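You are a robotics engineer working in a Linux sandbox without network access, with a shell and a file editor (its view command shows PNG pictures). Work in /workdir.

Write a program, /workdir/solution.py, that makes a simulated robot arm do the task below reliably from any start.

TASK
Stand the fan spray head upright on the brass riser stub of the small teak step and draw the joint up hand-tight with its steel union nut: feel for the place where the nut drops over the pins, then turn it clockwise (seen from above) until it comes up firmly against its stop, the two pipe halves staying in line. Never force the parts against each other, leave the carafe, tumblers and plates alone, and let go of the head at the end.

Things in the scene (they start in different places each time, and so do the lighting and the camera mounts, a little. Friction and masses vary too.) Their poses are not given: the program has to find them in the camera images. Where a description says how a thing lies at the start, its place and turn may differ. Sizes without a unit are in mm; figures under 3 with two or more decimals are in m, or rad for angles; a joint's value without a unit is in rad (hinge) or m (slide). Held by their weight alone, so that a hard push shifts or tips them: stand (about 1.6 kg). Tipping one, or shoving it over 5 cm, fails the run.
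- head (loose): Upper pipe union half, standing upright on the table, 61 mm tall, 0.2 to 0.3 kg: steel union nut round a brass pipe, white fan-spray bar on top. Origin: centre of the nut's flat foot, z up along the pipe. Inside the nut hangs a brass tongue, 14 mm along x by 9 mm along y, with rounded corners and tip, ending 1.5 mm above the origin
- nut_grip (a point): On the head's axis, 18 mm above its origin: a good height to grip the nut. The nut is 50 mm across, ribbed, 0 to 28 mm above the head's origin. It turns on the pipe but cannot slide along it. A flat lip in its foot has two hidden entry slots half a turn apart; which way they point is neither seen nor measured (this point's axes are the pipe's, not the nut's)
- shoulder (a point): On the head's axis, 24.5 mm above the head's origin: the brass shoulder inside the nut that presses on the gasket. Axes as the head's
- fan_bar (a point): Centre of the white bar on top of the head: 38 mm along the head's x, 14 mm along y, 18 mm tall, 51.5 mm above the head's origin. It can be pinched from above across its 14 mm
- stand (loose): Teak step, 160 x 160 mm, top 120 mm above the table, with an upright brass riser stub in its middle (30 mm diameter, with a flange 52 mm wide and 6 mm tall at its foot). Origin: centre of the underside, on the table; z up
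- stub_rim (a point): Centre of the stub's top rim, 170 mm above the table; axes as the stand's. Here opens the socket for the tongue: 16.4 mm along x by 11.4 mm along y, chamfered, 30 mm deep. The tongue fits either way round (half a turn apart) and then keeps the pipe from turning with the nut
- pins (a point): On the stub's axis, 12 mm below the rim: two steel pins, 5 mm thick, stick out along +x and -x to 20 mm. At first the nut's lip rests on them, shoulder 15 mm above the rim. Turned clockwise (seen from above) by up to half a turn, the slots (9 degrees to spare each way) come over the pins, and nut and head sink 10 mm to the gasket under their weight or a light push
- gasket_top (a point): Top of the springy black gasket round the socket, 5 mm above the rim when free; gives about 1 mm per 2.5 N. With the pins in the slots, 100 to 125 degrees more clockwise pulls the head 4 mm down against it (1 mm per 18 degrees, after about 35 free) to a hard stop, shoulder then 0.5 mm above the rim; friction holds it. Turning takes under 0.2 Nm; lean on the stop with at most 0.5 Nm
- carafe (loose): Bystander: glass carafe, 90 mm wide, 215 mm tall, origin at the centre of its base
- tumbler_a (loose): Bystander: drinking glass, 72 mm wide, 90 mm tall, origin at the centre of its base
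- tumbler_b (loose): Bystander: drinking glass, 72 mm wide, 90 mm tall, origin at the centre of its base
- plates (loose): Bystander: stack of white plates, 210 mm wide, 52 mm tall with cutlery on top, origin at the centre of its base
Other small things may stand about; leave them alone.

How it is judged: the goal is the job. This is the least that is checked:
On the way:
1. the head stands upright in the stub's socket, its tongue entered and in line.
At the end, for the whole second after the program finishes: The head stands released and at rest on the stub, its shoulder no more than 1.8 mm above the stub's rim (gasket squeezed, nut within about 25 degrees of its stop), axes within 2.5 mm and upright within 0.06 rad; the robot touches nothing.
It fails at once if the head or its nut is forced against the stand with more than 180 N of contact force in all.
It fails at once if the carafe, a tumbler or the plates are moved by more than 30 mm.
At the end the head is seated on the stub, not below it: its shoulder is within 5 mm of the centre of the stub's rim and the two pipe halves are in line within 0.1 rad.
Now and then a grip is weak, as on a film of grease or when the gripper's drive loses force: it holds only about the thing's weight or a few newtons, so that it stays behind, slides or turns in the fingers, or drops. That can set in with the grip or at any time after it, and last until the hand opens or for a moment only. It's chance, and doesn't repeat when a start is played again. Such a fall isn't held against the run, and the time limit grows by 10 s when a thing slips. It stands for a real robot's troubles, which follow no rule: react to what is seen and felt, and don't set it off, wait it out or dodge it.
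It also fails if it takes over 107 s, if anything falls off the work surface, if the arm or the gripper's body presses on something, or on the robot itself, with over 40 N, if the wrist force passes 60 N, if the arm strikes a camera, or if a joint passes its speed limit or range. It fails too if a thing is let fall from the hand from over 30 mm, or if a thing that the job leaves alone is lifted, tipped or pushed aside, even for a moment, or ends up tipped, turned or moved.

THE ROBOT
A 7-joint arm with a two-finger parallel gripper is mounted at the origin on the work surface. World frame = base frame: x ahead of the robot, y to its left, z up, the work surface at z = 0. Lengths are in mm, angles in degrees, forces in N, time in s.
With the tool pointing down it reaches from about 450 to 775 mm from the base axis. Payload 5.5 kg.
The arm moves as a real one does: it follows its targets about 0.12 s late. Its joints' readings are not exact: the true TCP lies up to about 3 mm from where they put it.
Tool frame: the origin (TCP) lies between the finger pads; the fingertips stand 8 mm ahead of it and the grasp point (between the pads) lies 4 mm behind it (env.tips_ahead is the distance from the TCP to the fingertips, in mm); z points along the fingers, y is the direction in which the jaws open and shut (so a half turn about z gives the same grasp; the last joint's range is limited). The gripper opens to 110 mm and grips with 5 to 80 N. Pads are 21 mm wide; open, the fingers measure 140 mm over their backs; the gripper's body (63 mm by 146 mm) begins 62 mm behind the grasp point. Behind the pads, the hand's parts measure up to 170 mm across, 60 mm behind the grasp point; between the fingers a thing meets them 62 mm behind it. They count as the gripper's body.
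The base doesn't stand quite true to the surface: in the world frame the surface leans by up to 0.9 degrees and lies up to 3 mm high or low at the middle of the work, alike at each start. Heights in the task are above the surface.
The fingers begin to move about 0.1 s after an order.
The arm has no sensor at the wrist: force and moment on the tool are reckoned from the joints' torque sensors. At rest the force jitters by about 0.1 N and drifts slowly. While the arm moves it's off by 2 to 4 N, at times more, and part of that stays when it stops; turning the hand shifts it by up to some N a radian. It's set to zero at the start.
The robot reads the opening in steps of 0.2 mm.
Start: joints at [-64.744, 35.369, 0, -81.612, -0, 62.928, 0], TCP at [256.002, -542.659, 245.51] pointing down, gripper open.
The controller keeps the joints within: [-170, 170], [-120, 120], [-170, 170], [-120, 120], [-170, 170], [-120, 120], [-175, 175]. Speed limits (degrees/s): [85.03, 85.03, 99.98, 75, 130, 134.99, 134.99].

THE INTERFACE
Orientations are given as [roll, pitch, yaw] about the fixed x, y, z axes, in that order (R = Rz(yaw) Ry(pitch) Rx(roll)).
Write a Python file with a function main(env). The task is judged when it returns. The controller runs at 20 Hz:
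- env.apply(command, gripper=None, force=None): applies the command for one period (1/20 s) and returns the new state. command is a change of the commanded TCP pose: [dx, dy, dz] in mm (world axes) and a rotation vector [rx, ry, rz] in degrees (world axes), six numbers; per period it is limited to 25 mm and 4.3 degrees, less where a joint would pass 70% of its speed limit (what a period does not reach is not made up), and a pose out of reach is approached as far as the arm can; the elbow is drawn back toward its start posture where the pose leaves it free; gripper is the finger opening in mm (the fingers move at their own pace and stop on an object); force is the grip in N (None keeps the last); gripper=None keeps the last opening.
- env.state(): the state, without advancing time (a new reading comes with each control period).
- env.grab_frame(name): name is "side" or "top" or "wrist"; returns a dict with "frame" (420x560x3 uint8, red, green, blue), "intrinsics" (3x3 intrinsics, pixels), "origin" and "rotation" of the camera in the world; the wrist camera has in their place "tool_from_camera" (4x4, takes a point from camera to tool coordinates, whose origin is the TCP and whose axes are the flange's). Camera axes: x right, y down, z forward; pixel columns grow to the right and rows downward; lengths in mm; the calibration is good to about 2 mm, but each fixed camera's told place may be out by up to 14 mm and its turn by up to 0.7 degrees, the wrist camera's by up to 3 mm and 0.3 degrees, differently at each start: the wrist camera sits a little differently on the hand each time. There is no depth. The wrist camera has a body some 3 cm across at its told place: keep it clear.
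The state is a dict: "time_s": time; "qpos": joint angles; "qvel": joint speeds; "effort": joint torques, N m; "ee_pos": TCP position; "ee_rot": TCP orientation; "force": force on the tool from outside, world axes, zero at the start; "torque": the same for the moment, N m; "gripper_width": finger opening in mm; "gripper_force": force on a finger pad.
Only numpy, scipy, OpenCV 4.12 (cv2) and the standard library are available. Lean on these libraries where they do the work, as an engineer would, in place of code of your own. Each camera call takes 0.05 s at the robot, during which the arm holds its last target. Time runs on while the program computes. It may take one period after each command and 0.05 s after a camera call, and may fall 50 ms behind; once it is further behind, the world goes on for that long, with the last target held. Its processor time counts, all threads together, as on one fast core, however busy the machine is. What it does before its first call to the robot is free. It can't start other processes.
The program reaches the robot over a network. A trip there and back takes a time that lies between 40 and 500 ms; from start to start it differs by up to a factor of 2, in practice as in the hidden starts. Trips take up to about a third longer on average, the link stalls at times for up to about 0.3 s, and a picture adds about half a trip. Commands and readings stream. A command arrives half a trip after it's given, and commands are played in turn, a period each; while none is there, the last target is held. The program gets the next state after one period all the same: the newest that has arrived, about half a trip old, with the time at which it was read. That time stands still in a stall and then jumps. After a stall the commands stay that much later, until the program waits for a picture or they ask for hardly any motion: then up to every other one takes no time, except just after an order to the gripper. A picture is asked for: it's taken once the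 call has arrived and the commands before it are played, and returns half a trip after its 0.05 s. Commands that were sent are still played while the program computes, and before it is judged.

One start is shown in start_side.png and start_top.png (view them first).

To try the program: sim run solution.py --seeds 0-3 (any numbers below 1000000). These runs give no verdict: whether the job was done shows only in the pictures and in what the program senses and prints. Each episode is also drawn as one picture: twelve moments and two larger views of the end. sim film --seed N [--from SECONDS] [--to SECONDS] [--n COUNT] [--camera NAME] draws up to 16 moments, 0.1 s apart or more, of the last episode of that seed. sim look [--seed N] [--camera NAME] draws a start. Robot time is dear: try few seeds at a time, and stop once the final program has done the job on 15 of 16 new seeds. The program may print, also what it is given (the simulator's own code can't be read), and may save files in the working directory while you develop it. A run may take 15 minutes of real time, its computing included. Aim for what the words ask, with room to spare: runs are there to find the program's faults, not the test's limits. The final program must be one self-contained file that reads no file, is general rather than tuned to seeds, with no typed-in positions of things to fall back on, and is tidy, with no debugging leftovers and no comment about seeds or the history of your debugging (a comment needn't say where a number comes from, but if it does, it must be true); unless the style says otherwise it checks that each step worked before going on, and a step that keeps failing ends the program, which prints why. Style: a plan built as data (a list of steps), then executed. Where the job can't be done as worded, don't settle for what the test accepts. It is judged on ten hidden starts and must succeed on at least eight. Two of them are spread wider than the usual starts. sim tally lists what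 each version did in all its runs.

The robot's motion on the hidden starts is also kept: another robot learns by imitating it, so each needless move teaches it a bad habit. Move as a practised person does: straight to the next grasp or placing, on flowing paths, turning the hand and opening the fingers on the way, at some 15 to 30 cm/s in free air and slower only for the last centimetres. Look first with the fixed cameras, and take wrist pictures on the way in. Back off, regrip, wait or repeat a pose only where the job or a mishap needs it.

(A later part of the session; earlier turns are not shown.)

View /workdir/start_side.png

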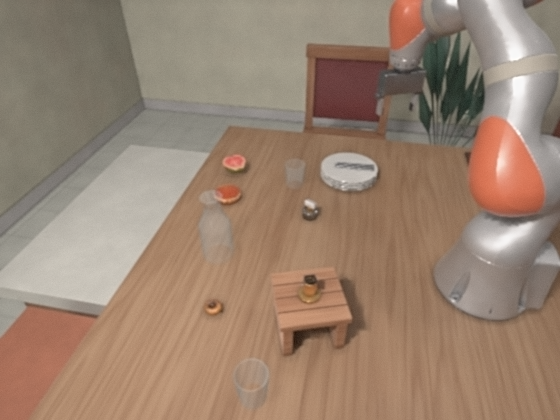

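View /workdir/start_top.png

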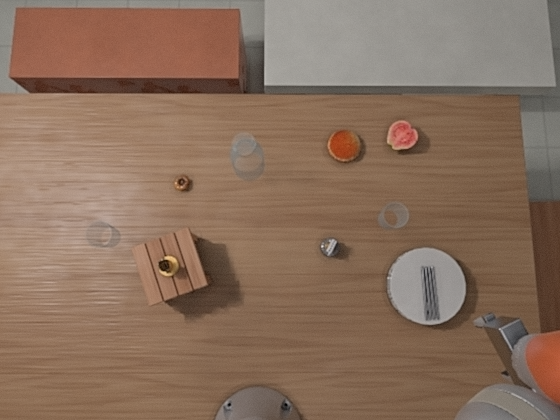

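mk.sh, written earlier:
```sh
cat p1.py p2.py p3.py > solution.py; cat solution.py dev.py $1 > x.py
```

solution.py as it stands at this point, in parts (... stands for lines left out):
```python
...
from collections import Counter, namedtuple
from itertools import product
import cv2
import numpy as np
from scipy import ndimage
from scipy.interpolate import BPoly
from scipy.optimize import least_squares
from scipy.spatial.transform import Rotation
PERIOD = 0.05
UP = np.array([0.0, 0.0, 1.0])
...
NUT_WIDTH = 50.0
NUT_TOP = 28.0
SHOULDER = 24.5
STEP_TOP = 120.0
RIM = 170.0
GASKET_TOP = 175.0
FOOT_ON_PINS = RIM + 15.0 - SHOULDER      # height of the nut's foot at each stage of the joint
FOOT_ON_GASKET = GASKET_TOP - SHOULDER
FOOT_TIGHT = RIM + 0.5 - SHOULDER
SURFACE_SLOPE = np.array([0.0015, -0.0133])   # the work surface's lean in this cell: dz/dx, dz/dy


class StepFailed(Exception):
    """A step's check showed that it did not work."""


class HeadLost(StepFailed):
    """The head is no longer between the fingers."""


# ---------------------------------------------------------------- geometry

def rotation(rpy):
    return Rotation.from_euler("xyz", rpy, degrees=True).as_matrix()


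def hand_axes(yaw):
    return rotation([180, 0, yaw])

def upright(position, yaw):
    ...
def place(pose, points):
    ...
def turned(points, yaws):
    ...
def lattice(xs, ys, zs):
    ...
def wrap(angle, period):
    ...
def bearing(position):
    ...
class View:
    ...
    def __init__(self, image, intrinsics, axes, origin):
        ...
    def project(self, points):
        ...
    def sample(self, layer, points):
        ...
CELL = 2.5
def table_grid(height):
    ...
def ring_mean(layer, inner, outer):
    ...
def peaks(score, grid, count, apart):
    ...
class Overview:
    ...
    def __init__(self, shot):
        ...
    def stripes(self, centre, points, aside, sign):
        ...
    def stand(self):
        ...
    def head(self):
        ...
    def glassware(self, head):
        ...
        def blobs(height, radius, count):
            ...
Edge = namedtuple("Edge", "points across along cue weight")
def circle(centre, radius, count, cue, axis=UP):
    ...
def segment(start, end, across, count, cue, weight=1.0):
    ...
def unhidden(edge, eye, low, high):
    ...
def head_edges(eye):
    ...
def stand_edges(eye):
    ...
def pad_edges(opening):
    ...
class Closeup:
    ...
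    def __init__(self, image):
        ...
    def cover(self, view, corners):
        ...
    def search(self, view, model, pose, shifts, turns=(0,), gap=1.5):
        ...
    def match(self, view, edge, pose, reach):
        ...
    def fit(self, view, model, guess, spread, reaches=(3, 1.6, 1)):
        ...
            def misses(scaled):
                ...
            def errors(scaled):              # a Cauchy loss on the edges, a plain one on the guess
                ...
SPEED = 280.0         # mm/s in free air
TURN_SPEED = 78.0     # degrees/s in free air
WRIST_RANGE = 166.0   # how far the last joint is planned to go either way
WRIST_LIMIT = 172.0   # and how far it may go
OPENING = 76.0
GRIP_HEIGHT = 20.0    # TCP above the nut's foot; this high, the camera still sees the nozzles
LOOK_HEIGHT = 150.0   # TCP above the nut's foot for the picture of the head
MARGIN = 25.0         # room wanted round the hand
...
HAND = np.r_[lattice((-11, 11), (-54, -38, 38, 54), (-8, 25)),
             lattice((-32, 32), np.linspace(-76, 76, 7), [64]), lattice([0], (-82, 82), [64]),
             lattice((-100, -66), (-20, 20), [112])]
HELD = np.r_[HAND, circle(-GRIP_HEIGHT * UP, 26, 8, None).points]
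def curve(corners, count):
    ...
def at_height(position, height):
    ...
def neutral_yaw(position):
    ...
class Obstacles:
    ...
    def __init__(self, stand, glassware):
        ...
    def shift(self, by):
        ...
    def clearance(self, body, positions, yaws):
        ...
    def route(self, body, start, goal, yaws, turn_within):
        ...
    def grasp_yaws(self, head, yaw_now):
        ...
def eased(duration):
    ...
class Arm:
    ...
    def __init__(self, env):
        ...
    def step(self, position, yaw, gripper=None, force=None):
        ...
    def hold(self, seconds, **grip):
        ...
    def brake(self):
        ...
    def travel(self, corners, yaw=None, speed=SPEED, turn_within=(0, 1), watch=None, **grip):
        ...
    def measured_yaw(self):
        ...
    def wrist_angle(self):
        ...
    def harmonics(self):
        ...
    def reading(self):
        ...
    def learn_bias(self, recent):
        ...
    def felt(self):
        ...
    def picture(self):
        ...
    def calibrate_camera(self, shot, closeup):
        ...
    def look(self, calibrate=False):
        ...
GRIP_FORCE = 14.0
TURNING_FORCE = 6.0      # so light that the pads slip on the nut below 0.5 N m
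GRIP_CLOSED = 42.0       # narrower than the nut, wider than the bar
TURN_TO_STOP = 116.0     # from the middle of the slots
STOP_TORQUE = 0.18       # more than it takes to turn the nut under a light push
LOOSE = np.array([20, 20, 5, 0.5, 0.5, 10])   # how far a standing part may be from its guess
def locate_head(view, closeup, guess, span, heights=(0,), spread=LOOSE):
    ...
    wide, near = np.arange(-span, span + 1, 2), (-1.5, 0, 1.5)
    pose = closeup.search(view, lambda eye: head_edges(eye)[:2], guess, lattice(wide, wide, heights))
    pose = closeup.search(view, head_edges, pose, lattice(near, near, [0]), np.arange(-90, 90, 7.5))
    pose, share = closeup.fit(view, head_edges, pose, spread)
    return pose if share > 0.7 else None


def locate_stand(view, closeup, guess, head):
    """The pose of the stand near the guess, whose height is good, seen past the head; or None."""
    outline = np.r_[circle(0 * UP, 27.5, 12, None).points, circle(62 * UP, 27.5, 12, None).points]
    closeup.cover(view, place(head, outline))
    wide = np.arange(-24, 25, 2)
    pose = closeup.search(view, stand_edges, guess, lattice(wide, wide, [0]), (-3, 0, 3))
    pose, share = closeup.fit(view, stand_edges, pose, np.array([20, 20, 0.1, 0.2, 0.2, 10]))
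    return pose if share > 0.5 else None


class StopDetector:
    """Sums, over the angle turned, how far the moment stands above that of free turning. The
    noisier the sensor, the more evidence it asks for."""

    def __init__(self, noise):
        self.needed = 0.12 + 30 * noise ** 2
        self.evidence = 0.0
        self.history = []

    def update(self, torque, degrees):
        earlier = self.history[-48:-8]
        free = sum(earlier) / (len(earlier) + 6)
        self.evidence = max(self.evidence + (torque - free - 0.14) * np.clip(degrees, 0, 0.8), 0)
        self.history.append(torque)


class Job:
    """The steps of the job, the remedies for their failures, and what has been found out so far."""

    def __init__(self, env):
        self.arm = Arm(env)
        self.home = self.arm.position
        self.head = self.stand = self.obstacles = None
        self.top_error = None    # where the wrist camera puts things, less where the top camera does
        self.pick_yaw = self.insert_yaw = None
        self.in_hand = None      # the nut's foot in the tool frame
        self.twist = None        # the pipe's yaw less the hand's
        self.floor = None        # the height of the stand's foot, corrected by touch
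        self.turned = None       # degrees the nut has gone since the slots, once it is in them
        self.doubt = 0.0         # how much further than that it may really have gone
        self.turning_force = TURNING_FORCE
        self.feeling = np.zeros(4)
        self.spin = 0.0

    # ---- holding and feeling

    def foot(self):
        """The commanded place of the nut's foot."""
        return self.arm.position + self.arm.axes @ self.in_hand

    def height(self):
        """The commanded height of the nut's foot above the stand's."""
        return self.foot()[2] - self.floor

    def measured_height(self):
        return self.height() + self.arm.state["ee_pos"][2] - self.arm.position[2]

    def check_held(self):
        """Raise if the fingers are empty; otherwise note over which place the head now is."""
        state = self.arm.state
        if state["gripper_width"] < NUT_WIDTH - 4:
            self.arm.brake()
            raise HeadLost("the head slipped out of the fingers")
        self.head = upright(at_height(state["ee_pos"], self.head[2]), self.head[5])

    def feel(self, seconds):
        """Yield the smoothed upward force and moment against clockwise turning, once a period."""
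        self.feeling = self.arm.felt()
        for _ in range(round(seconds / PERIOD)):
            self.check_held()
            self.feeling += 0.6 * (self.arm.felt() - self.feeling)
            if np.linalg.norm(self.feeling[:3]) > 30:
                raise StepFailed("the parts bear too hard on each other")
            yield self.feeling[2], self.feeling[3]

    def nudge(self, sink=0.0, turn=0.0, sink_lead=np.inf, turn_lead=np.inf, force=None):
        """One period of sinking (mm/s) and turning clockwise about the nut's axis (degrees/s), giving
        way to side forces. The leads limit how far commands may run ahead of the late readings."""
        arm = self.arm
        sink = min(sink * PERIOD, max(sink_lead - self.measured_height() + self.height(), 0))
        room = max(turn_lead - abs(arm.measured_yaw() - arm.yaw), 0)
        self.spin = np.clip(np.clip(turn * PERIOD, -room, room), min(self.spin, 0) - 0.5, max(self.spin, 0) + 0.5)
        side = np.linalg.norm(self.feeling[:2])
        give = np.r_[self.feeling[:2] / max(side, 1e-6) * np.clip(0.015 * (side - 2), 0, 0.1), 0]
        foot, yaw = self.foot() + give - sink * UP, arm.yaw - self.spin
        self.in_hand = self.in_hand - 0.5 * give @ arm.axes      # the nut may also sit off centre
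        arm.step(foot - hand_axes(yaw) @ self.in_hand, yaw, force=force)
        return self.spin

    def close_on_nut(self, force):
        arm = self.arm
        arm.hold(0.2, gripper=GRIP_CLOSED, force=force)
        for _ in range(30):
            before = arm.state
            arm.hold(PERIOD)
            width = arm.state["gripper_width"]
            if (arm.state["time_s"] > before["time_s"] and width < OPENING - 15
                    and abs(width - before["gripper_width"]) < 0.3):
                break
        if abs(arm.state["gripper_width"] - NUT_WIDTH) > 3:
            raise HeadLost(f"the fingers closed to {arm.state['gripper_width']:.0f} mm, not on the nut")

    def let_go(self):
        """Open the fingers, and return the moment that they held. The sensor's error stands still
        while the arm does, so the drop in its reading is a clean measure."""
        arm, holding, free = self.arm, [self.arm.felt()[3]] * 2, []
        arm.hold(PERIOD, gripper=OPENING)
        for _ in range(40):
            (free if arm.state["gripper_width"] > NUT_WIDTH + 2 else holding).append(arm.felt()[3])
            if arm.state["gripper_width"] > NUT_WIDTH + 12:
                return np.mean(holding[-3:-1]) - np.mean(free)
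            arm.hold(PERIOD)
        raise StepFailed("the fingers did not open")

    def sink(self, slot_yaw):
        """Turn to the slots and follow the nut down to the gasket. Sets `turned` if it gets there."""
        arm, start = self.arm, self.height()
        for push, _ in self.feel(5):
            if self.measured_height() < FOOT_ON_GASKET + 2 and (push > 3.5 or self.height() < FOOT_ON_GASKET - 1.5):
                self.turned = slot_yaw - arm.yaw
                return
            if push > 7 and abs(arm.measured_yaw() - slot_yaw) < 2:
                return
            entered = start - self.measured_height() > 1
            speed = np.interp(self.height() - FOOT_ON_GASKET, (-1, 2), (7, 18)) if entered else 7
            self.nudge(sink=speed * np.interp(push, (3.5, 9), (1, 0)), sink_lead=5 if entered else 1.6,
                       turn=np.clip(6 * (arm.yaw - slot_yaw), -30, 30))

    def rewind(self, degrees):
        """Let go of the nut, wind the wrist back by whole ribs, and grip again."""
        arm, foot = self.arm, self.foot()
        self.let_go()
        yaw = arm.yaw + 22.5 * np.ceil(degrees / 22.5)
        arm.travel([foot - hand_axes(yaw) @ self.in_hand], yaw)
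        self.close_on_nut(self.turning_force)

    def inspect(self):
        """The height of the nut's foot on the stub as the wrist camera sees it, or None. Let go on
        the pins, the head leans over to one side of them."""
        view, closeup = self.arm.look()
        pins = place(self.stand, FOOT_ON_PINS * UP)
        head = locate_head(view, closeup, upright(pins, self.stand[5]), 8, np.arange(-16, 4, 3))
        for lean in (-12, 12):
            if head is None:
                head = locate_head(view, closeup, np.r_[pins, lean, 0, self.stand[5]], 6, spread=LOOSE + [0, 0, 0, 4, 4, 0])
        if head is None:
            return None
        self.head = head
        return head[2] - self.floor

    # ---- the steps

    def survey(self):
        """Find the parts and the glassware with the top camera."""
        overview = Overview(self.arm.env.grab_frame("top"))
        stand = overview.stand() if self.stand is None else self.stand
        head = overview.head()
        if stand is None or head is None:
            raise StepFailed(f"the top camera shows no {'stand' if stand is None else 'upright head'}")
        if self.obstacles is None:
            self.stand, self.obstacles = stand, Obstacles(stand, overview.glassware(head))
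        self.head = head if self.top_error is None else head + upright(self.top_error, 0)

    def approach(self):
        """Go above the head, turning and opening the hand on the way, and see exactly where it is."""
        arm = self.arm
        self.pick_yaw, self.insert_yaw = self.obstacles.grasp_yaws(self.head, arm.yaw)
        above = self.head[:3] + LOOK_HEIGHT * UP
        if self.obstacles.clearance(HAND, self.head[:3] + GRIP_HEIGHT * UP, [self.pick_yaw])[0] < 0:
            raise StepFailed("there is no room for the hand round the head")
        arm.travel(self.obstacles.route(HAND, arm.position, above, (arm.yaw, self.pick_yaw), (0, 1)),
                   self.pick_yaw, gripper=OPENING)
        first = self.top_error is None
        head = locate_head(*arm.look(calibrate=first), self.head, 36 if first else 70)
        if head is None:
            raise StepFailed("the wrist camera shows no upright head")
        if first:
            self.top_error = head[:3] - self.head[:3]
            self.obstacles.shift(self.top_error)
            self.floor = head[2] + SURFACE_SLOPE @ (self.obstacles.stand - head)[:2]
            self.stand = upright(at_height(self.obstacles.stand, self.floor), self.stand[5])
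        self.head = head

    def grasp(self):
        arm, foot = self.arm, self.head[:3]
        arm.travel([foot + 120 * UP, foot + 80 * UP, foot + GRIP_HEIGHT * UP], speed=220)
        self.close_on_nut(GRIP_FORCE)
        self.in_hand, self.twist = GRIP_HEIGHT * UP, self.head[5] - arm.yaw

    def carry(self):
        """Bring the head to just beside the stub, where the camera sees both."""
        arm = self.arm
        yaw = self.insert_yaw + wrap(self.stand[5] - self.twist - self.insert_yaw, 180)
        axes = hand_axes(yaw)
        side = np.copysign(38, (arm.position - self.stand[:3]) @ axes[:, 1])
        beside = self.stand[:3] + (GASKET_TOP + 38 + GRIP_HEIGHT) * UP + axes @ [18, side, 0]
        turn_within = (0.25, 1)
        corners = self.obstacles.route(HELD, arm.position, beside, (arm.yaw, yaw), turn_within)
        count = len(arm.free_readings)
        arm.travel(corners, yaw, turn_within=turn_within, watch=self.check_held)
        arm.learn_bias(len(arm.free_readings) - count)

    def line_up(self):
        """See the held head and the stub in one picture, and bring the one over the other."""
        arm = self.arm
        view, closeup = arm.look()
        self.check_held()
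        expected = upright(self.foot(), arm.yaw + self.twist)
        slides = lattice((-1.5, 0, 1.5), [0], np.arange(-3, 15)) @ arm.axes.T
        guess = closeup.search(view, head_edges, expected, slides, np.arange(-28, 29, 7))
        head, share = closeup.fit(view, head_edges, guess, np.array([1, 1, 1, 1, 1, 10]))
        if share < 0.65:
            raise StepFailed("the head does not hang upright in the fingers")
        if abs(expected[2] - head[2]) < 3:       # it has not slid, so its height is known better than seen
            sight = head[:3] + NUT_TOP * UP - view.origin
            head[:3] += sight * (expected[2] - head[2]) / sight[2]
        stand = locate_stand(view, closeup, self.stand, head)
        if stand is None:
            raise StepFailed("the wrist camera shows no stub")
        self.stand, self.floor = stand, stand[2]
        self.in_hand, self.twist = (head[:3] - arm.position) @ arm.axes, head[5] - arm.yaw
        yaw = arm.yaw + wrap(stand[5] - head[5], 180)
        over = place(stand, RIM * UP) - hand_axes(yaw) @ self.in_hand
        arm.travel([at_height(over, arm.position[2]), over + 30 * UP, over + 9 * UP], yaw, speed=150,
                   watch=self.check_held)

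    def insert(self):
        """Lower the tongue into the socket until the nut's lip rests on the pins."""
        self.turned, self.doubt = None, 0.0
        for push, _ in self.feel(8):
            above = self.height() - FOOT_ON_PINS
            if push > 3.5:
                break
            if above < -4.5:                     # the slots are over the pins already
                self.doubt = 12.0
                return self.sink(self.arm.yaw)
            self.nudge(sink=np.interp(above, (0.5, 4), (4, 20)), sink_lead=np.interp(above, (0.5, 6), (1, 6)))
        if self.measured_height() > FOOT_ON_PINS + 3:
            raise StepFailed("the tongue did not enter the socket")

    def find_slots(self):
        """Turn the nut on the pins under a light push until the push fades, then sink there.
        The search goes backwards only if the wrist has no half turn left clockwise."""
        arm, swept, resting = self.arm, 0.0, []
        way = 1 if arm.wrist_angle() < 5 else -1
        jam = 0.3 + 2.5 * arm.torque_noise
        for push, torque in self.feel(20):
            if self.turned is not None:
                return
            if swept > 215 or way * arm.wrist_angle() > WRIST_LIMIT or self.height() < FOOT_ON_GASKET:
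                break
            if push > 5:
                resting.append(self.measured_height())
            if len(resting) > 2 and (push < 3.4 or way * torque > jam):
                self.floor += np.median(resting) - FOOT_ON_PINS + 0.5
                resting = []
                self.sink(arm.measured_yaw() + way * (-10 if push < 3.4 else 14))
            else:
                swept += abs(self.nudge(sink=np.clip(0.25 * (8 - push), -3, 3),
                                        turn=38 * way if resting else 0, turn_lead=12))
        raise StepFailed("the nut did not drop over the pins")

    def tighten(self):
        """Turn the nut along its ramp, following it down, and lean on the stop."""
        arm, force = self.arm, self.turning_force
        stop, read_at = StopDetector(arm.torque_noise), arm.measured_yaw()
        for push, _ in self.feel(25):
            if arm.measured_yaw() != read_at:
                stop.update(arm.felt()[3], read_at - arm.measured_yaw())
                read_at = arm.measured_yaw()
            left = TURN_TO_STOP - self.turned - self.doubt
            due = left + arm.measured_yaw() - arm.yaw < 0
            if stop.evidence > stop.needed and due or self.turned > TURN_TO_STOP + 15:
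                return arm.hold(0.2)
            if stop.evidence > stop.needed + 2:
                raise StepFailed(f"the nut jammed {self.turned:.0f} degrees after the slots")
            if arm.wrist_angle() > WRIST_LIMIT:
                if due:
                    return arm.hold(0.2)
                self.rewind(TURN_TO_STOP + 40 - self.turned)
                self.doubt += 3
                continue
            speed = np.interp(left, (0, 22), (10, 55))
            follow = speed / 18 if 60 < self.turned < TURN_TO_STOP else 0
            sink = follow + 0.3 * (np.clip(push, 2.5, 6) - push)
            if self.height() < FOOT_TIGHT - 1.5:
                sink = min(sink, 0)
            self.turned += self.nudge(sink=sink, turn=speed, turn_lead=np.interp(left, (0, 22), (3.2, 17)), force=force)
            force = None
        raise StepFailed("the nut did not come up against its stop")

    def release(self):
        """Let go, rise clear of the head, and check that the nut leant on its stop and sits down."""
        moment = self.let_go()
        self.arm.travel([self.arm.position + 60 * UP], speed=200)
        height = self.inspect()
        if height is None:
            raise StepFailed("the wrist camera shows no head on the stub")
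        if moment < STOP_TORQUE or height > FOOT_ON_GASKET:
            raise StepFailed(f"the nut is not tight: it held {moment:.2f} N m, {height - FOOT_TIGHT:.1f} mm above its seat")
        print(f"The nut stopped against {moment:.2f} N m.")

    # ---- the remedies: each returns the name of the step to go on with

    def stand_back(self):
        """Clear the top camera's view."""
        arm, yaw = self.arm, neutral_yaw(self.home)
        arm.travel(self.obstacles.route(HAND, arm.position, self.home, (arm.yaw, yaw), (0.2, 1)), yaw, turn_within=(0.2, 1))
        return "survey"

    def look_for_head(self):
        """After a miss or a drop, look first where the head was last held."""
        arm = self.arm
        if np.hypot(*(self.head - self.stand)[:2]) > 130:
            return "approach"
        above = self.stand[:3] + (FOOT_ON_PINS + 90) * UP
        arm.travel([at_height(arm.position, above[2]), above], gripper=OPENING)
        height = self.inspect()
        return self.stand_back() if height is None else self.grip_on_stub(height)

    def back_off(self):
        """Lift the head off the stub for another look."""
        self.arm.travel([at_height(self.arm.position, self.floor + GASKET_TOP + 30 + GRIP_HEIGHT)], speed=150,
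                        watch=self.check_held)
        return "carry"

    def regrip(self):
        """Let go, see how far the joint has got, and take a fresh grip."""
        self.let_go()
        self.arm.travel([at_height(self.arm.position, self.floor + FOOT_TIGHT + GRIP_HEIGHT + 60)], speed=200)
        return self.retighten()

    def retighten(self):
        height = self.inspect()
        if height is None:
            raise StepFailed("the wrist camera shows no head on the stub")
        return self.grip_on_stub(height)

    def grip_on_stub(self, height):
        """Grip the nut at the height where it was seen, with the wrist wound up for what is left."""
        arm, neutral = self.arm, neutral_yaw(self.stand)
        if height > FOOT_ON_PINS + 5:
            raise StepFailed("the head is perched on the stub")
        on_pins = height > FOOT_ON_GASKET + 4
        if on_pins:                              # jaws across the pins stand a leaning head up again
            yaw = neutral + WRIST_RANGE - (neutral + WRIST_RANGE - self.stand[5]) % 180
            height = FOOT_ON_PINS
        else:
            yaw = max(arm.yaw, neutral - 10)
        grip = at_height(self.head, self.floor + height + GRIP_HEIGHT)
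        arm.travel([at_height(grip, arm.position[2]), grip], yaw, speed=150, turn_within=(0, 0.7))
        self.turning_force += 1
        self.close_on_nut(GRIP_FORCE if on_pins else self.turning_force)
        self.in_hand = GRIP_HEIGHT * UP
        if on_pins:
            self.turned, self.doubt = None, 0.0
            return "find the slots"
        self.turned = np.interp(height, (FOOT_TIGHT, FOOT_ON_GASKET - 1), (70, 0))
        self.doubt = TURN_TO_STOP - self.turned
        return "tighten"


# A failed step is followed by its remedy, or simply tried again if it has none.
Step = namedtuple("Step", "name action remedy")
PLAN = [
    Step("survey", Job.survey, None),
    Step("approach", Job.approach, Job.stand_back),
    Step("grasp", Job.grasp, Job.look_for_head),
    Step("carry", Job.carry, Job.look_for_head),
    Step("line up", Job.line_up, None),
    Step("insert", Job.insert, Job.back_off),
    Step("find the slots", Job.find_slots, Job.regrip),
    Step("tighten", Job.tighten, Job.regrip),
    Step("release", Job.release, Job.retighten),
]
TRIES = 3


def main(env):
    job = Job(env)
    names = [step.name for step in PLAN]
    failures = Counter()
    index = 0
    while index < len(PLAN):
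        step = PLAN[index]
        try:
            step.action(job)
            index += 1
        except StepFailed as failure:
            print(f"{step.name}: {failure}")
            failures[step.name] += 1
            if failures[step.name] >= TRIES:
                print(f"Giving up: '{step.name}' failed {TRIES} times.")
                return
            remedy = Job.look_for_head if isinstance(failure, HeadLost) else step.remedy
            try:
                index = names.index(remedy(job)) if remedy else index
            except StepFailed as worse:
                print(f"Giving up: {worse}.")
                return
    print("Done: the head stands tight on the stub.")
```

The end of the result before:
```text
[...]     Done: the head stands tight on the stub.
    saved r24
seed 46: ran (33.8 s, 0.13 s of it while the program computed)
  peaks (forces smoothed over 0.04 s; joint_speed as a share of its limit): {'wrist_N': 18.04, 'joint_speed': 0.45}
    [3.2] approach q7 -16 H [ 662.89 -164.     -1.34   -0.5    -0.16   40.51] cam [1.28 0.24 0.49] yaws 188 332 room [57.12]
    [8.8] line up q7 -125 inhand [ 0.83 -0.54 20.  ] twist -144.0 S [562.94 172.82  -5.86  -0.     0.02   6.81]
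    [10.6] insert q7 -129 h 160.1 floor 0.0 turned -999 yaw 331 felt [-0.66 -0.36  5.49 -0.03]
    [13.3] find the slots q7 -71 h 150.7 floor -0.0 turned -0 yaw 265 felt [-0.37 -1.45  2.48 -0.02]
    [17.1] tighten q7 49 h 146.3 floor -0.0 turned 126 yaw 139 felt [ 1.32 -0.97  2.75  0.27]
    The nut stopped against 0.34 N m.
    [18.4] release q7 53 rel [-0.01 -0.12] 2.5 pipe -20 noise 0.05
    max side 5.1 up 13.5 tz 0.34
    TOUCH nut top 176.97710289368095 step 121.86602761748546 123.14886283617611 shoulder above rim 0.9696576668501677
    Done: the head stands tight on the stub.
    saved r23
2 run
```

```bash
cd /workdir; python3 - <<'E'
s=open('p1.py').read()
s=s.replace('''    """The head is no longer between the fingers."""
''','''    """The head is no longer between the fingers."""


class HeadAskew(StepFailed):
    """The head has slid or tipped too far in the fingers."""
''')
open('p1.py','w').write(s)
s=open('p3.py').read()
a=s.index("class StopDetector");b=s.index("class Job")
s=s[:a]+'''class StopDetector:
    """Sums, over the angle turned, how far the moment stands above that of free turning."""

    def __init__(self, noise, yaw):
        self.needed = 0.12 + 36 * noise ** 2     # a noisy sensor has to give more evidence
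        self.evidence = 0.0
        self.yaw = yaw
        self.free = []

    def update(self, torque, yaw):
        degrees, self.yaw = np.clip(self.yaw - yaw, 0, 3), yaw
        if degrees > 0.1:
            earlier = self.free[-46:-6]
            self.evidence = max(self.evidence + (torque - sum(earlier) / (len(earlier) + 5) - 0.14) * degrees, 0)
            if self.evidence < 2 * self.needed:
                self.free.append(torque)


'''+s[b:]
s=s.replace('''def locate_stand(''','''def locate_held_head(view, closeup, expected, axes):
    """The pose of the head between the fingers, where it may have slid down or tipped about the
    line of the jaws; or None."""
    slides = lattice((-1.5, 0, 1.5), [0], np.arange(-3, 15)) @ axes.T
    fits = []
    for tilt in (0, -8, 8, -16, 16):
        tip = Rotation.from_rotvec(tilt * axes[:, 1], degrees=True)
        guess = np.r_[expected[:3] + GRIP_HEIGHT * (UP - tip.apply(UP)),
                      (tip * Rotation.from_euler("z", expected[5], degrees=True)).as_euler("xyz", degrees=True)]
        guess = closeup.search(view, head_edges, guess, slides, np.arange(-28, 29, 7))
        pose, share = closeup.fit(view, head_edges, guess, np.array([1, 1, 1, 0.6, 0.6, 10]))
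        fits.append((share - abs(tilt) / 200, pose))
        if share > 0.85:
            break
    share, pose = max(fits, key=lambda fit: fit[0])
    return pose if share > 0.6 else None


def locate_stand(''',1)
a=s.index("        slides = lattice((-1.5, 0, 1.5), [0], np.arange(-3, 15)) @ arm");b=s.index("        if abs(expected[2] - head[2]) < 3")
s=s[:a]+'''        head = locate_held_head(view, closeup, expected, arm.axes)
        if head is None or np.hypot(*head[3:5]) > 6 or arm.position[2] - head[2] > GRIP_HEIGHT + 9:
            raise HeadAskew("the head has slid or tipped in the fingers")
'''+s[b:]
a=s.index("    def tighten");b=s.index("    def release")
s=s[:a]+'''    def tighten(self):
        """Turn the nut along its ramp, following it down, and lean on the stop."""
        arm, force = self.arm, self.turning_force
        self.stop.evidence = 0.0
        for push, _ in self.feel(25):
            left = TURN_TO_STOP - self.turned - self.doubt
            due = left + arm.measured_yaw() - arm.yaw < 0
            resisting = self.stop.evidence > self.stop.needed * (1 + self.doubt / 80)
            if due and resisting or self.turned > TURN_TO_STOP + 15:
                return arm.hold(0.2)
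            if self.stop.evidence > self.stop.needed + 6:
                raise StepFailed(f"the nut jammed {self.turned:.0f} degrees after the slots")
            if arm.wrist_angle() > WRIST_LIMIT:
                self.rewind(TURN_TO_STOP + 40 - self.turned)
                continue
            speed = np.interp(left, (0, 22), (10 + self.doubt / 10, 55))
            follow = speed / 18 if 60 < self.turned < TURN_TO_STOP else 0
            sink = follow + 0.3 * (np.clip(push, 2.5, 6) - push)
            if self.height() < FOOT_TIGHT - 1.5:
                sink = min(sink, 0)
            self.turned += self.nudge(sink=sink, turn=speed, turn_lead=0.32 * speed, force=force)
            force = None
        raise StepFailed("the nut did not come up against its stop")

'''+s[b:]
s=s.replace('''            self.feeling += 0.6 * (self.arm.felt() - self.feeling)
''','''            self.feeling += 0.6 * (self.arm.felt() - self.feeling)
            self.stop.update(self.arm.felt()[3], self.arm.measured_yaw())
''')
s=s.replace('''not on the nut")
''','''not on the nut")
        self.stop = StopDetector(arm.torque_noise, arm.yaw)
''').replace('''        arm.learn_bias(len(arm.free_readings) - count)
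''','''        arm.learn_bias(len(arm.free_readings) - count)
        self.stop = StopDetector(arm.torque_noise, arm.yaw)
''').replace("        self.spin = 0.0\n","        self.spin = 0.0\n        self.stop = None\n")
s=s.replace("        self.pick_yaw = self.insert_yaw = None\n","        self.picked_from = None\n        self.insert_yaw = None\n").replace("self.pick_yaw","yaw")
s=s.replace("        self.in_hand, self.twist = GRIP_HEIGHT * UP, self.head[5] - arm.yaw\n","        self.picked_from, self.in_hand, self.twist = self.head, GRIP_HEIGHT * UP, self.head[5] - arm.yaw\n        self.pick_yaw = arm.yaw\n").replace("        self.picked_from = None\n        self.insert_yaw = None\n","        self.picked_from = self.pick_yaw = self.insert_yaw = None\n")
s=s.replace('''    def back_off(self):''','''    def set_down(self):
        """Stand the head back where it came from, which also levels it, for a fresh grasp."""
        arm, turn_within = self.arm, (0, 0.7)
        above = self.picked_from[:3] + (GRIP_HEIGHT + 28) * UP
        arm.travel(self.obstacles.route(HELD, arm.position, above, (arm.yaw, self.pick_yaw), turn_within),
                   self.pick_yaw, turn_within=turn_within, watch=self.check_held)
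        for push, _ in self.feel(6):
            if push > 4 or arm.position[2] < self.picked_from[2] + GRIP_HEIGHT - 2:
                break
            self.nudge(sink=12, sink_lead=2.5)
        self.let_go()
        return "approach"

    def back_off(self):''')
a=s.index("# A failed step is")
s=s[:a]+'''# A failed step is followed by its remedy, or simply tried again if it has none.
Step = namedtuple("Step", "name action remedy tries")
PLAN = [
    Step("survey", Job.survey, None, 2),
    Step("approach", Job.approach, Job.stand_back, 2),
    Step("grasp", Job.grasp, None, 3),
    Step("carry", Job.carry, None, 3),
    Step("line up", Job.line_up, None, 3),
    Step("insert", Job.insert, Job.back_off, 3),
    Step("find the slots", Job.find_slots, Job.regrip, 3),
    Step("tighten", Job.tighten, Job.regrip, 3),
    Step("release", Job.release, Job.retighten, 4),
]
# These mishaps have the same remedy at whichever step they happen.
MISHAPS = {HeadLost: Job.look_for_head, HeadAskew: Job.set_down}


def remedy_failure(job, step, failure):
    """Apply the remedy, and return the name of the step to go on with."""
    remedy = MISHAPS.get(type(failure), step.remedy)
    try:
        return remedy(job) if remedy else step.name
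    except HeadLost:
        return job.look_for_head()


def main(env):
    job = Job(env)
    names = [step.name for step in PLAN]
    failures = Counter()
    index = 0
    while index < len(PLAN):
        step = PLAN[index]
        try:
            step.action(job)
            index += 1
        except StepFailed as failure:
            print(f"{step.name}: {failure}")
            failures[step.name] += 1
            if failures[step.name] >= step.tries:
                print(f"Giving up: '{step.name}' failed {step.tries} times.")
                return
            try:
                index = names.index(remedy_failure(job, step, failure))
            except StepFailed as worse:
                print(f"Giving up: {worse}.")
                return
    print("Done: the head stands tight on the stub.")
'''
open('p3.py','w').write(s)
E
cat > fault.py <<'E'
_MODE='@MODE@'; _F=dict(on=False,done=False,n=0)
_ap=_Env.apply
def _apply(s,c,gripper=None,force=None):
    tag=_TAG[0]
    trig={'stay':('carry',1),'drop':('carry',14),'seek':('find the slots',8),'tight':('tighten',25),'lineup':('insert',14)}.get(_MODE)
    if trig and not _F['done'] and tag==trig[0]:
        _F['n']+=1
        if _F['n']==trig[1]: _F.update(on=True,done=True,n=0); gripper=52.0; print('   FAULT',_MODE)
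    elif _F['on']:
        _F['n']+=1
        if gripper is not None: _F['on']=False
        elif _MODE in('stay','drop') and _F['n']==8: gripper=42
    return _ap(s,c,gripper=gripper,force=force)
_Env.apply=_apply
if _MODE.startswith('off'):
    _ls=locate_stand
    def locate_stand(*a):
        p=_ls(*a)
        if not _F['done']: p[:2]+=float(_MODE[3:])*np.array([.7,.7]); _F['done']=True
        return p
if _MODE=='askew':
    _lh=locate_held_head
    def locate_held_head(*a):
        if not _F['done']: _F['done']=True; return None
        return _lh(*a)
E
cat > ft.sh <<'E'
sed "s/@MODE@/$1/" fault.py > f_$1.py; cat solution.py dev.py f_$1.py > x_$1.py; echo "=== $1"; sim run x_$1.py --seeds $2 | grep -v -e printed
E
sh mk.sh; sh ft.sh stay 48; sh ft.sh seek 49; sh ft.sh tight 50; sh ft.sh off2.5 51; sh ft.sh askew 52;  sh ft.sh drop 53
```

```text
=== stay
seed 48: ran (22.68 s, 0.48 s of it while the program computed)
  peaks (forces smoothed over 0.04 s; joint_speed as a share of its limit): {'wrist_N': 8.47, 'joint_speed': 0.4}
    [3.8] approach q7 -140 H [ 438.13 -139.4    -0.26   -0.26   -0.19   -9.95] cam [ 2.15 -1.4  -0.66] yaws 320 336 room [172.91]
       FAULT stay
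    carry: the head slipped out of the fingers
    [6.9] approach q7 -148 H [ 438.01 -139.54   -0.88   -0.33   -0.13  -10.04] cam [ 2.15 -1.4  -0.66] yaws 322 341 room [173.91]
       lowfit line up head_edges [607.89 217.02 208.19  -0.02  -0.31   7.73] 0.78
       lowfit line up head_edges [606.74 218.08 200.     3.69   6.59   8.46] 0.53
       lowfit line up head_edges [613.7  216.15 206.13  -3.71  -7.06  20.6 ] 0.59
       lowfit line up head_edges [600.95 218.57 199.68   7.82  13.54  17.75] 0.42
       lowfit line up head_edges [616.01 214.76 210.92  -7.82 -13.66  12.29] 0.41
    [12.1] line up q7 -136 inhand [ 0.15 -0.16 20.  ] twist -333.9 S [602.98 264.06  -5.33  -0.04  -0.2   10.56]
    [13.9] insert q7 -139 h 160.1 floor 0.0 turned -999 yaw 344 felt [-0.99 -1.51  5.23 -0.01]
    [16.2] find the slots q7 -96 h 150.5 floor -0.2 turned -0 yaw 297 felt [ 0.12 -1.02  0.1  -0.01]
    [20.0] tighten q7 25 h 146.2 floor -0.2 turned 126 yaw 172 felt [0.71 0.92 3.94 0.27]
    The nut stopped against 0.27 N m.
    [21.2] release q7 28 rel [-0.14  0.1 ] 0.7 pipe -20 noise 0.05
    max side 4.3 up 12.3 tz 0.28
    Done: the head stands tight on the stub.
    saved r25
seed 48 drawn, picture: /workdir/pics/film_30_48.png
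1 run
=== seek
seed 49: ran (32.79 s, 0.53 s of it while the program computed)
  peaks (forces smoothed over 0.04 s; joint_speed as a share of its limit): {'wrist_N': 12.64, 'joint_speed': 0.53}
    [2.7] approach q7 -6 H [ 434.24 -182.47   -1.42   -0.36   -0.23   16.11] cam [0.86 1.47 0.66] yaws 171 343 room [210.03]
       lowfit line up head_edges [ 445.05  185.46  200.87   -3.53   -6.73 -175.49] 0.54
       lowfit line up head_edges [ 451.6   184.24  206.7     3.39    7.03 -149.79] 0.41
       lowfit line up head_edges [ 441.34  186.32  196.55   -6.76  -14.16 -172.93] 0.35
       lowfit line up head_edges [ 454.57  181.15  209.17    6.76   14.49 -176.62] 0.27
    [9.1] line up q7 -119 inhand [ 0.4  -0.22 20.  ] twist -513.2 S [437.79 230.01  -6.85  -0.16  -0.03   6.86]
    [11.1] insert q7 -125 h 160.5 floor 0.0 turned -999 yaw 340 felt [-0.41  1.02  5.22  0.15]
       FAULT seek
    [13.0] find the slots q7 -103 h 151.6 floor 0.0 turned 0 yaw 312 felt [ 0.59 -0.09  2.12 -0.08]
    [17.5] tighten q7 18 h 145.6 floor 0.0 turned 131 yaw 181 felt [0.69 1.6  2.34 0.17]
       lowfit release head_edges [437.28 230.93 154.57   0.74  -0.01  -6.66] 0.77
    [18.9] release q7 22 rel [-0.38  0.53] 15.4 pipe -14 noise 0.16
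    max side 3.4 up 15.8 tz 0.36
    release: the nut is not tight: it held 0.11 N m, 15.4 mm above its seat
       lowfit release head_edges [437.46 231.02 154.55   0.79   0.15  -6.5 ] 0.77
    [25.9] find the slots q7 -133 h 151.1 floor 0.2 turned 0 yaw 343 felt [ 0.74 -2.69 -0.12  0.11]
    [30.0] tighten q7 -18 h 146.3 floor 0.2 turned 127 yaw 216 felt [ 0.75 -0.19  2.93  0.32]
    The nut stopped against 0.31 N m.
    [31.3] release q7 -13 rel [-0.73  0.07] 1.6 pipe -14 noise 0.16
    max side 4.5 up 15.8 tz 0.71
    Done: the head stands tight on the stub.
    saved r26
seed 49 drawn, picture: /workdir/pics/film_31_49.png
1 run
=== tight
seed 50: ran (28.16 s, 0.5 s of it while the program computed)
  peaks (forces smoothed over 0.04 s; joint_speed as a share of its limit): {'wrist_N': 10.05, 'joint_speed': 0.48}
    [3.6] approach q7 -127 H [ 413.81 -130.2    -1.91   -0.47   -0.03    9.5 ] cam [-0.25  1.71  0.88] yaws 306 323 room [92.84]
    [8.1] line up q7 -129 inhand [-1.31 -0.31 20.  ] twist -296.9 S [597.67  75.75  -4.34   0.07   0.15  26.64]
    [9.7] insert q7 -132 h 160.5 floor 0.0 turned -999 yaw 324 felt [-0.78 -0.03  5.76 -0.22]
    [11.9] find the slots q7 -91 h 150.5 floor 0.2 turned -0 yaw 276 felt [-0.45  2.36  1.39  0.2 ]
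       FAULT tight
    [16.3] tighten q7 35 h 145.8 floor 0.2 turned 131 yaw 145 felt [1.43 0.37 2.75 0.4 ]
    [17.4] release q7 38 rel [-0.43  1.02] 4.2 pipe -17 noise 0.16
    max side 4.6 up 14.0 tz 0.54
    release: the nut is not tight: it held -0.01 N m, 4.2 mm above its seat
    [25.5] tighten q7 134 h 144.5 floor 0.2 turned 132 yaw 46 felt [0.32 0.17 1.62 0.31]
    The nut stopped against 0.30 N m.
    [26.7] release q7 138 rel [0.87 2.1 ] 1.5 pipe -47 noise 0.16
    max side 4.6 up 14.0 tz 0.77
    Done: the head stands tight on the stub.
    saved r27
seed 50 drawn, picture: /workdir/pics/film_32_50.png
1 run
=== off2.5
seed 51: ran (20.25 s, 0.43 s of it while the program computed)
  peaks (forces smoothed over 0.04 s; joint_speed as a share of its limit): {'wrist_N': 9.03, 'joint_speed': 0.69}
    [3.9] approach q7 53 H [529.85 152.59  -4.37   0.06  -0.07  23.08] cam [ 0.14 -0.51 -2.04] yaws 151 289 room [147.27]
       lowfit line up head_edges [ 671.42 -291.65  206.53   -6.4    -4.43  163.65] 0.6
       lowfit line up head_edges [ 674.5  -294.59  216.59    6.2     4.71  199.65] 0.44
       lowfit line up head_edges [ 670.21 -287.22  203.25  -12.53   -9.41  160.79] 0.35
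       lowfit line up head_edges [ 675.85 -299.09  218.27   12.38    9.61  178.13] 0.41
    [9.7] line up q7 -127 inhand [-0.48 -0.26 20.  ] twist -123.8 S [ 639.15 -291.76    1.67    0.09   -0.05  -16.48]
    [11.4] insert q7 -129 h 160.6 floor 0.0 turned -999 yaw 287 felt [-1.67  0.37  4.97  0.13]
    [13.8] find the slots q7 -80 h 151.2 floor 0.3 turned -0 yaw 233 felt [-0.98 -3.6   0.81  0.05]
    [17.6] tighten q7 42 h 146.0 floor 0.3 turned 125 yaw 108 felt [-0.25  2.03  2.53  0.23]
    The nut stopped against 0.31 N m.
    [18.8] release q7 45 rel [-1.1  -0.58] -0.1 pipe -20 noise 0.09
    max side 5.7 up 11.8 tz 0.37
    Done: the head stands tight on the stub.
    saved r28
seed 51 drawn, picture: /workdir/pics/film_33_51.png
1 run
=== askew
seed 52: ran (31.12 s, 0.61 s of it while the program computed)
  peaks (forces smoothed over 0.04 s; joint_speed as a share of its limit): {'wrist_N': 28.66, 'joint_speed': 0.38}
    [3.9] approach q7 -77 H [492.52 156.84  -4.54  -0.18  -0.21 -37.16] cam [-2.46  0.11 -1.53] yaws 290 302 room [88.66]
    [7.7] line up q7 -125 inhand [ 0.  0. 20.] twist -327.3 S [ 572.02 -100.66   -1.      0.      0.    -28.  ]
    line up: the head has slid or tipped in the fingers
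    [14.5] approach q7 -97 H [492.92 156.86  -4.37  -0.21  -0.18 -37.07] cam [-2.46  0.11 -1.53] yaws 296 305 room [91.27]
    [19.3] line up q7 -134 inhand [-0.7  -0.16 20.  ] twist -332.8 S [ 574.02 -103.8    -1.      0.09   -0.07  -29.22]
    [21.0] insert q7 -134 h 160.5 floor 0.0 turned -999 yaw 304 felt [-1.75 -0.51  5.29  0.04]
    [24.1] find the slots q7 -60 h 150.6 floor 0.2 turned -0 yaw 225 felt [0.83 0.39 1.95 0.04]
    [28.4] tighten q7 67 h 146.4 floor 0.2 turned 130 yaw 94 felt [0.06 0.64 2.14 0.2 ]
    The nut stopped against 0.29 N m.
    [29.6] release q7 71 rel [-0.04  0.94] 0.2 pipe -19 noise 0.06
    max side 4.9 up 13.2 tz 0.27
    Done: the head stands tight on the stub.
    saved r29
seed 52 drawn, picture: /workdir/pics/film_34_52.png
1 run
=== drop
seed 53: ran (26.04 s, 0.5 s of it while the program computed)
  peaks (forces smoothed over 0.04 s; joint_speed as a share of its limit): {'wrist_N': 11.42, 'joint_speed': 0.42}
    [4.3] approach q7 -47 H [388.75 275.81  -6.4   -0.17   0.03  27.56] cam [ 0.28 -0.06 -0.83] yaws 280 278 room [27.22]
       FAULT drop
    carry: the head slipped out of the fingers
    [8.8] approach q7 -100 H [424.89 217.36  -5.96  -0.14  -0.02  23.94] cam [ 0.28 -0.06 -0.83] yaws 311 309 room [56.59]
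    [14.1] line up q7 -136 inhand [-0.9  -0.26 20.  ] twist -283.7 S [607.19 -88.08  -1.32  -0.06   0.    24.44]
    [16.2] insert q7 -136 h 159.9 floor 0.0 turned -999 yaw 308 felt [-0.7   0.34  5.7   0.05]
    [19.2] find the slots q7 -71 h 151.2 floor -0.3 turned -0 yaw 238 felt [ 0.12 -1.51  0.38 -0.01]
    [23.3] tighten q7 53 h 146.1 floor -0.3 turned 127 yaw 111 felt [ 0.61 -1.65  3.02  0.26]
    The nut stopped against 0.34 N m.
    [24.6] release q7 57 rel [-0.62  0.14] -0.1 pipe -20 noise 0.11
    max side 5.2 up 13.7 tz 0.41
    Done: the head stands tight on the stub.
    saved r30
seed 53 drawn, picture: /workdir/pics/film_35_53.png
1 run
```

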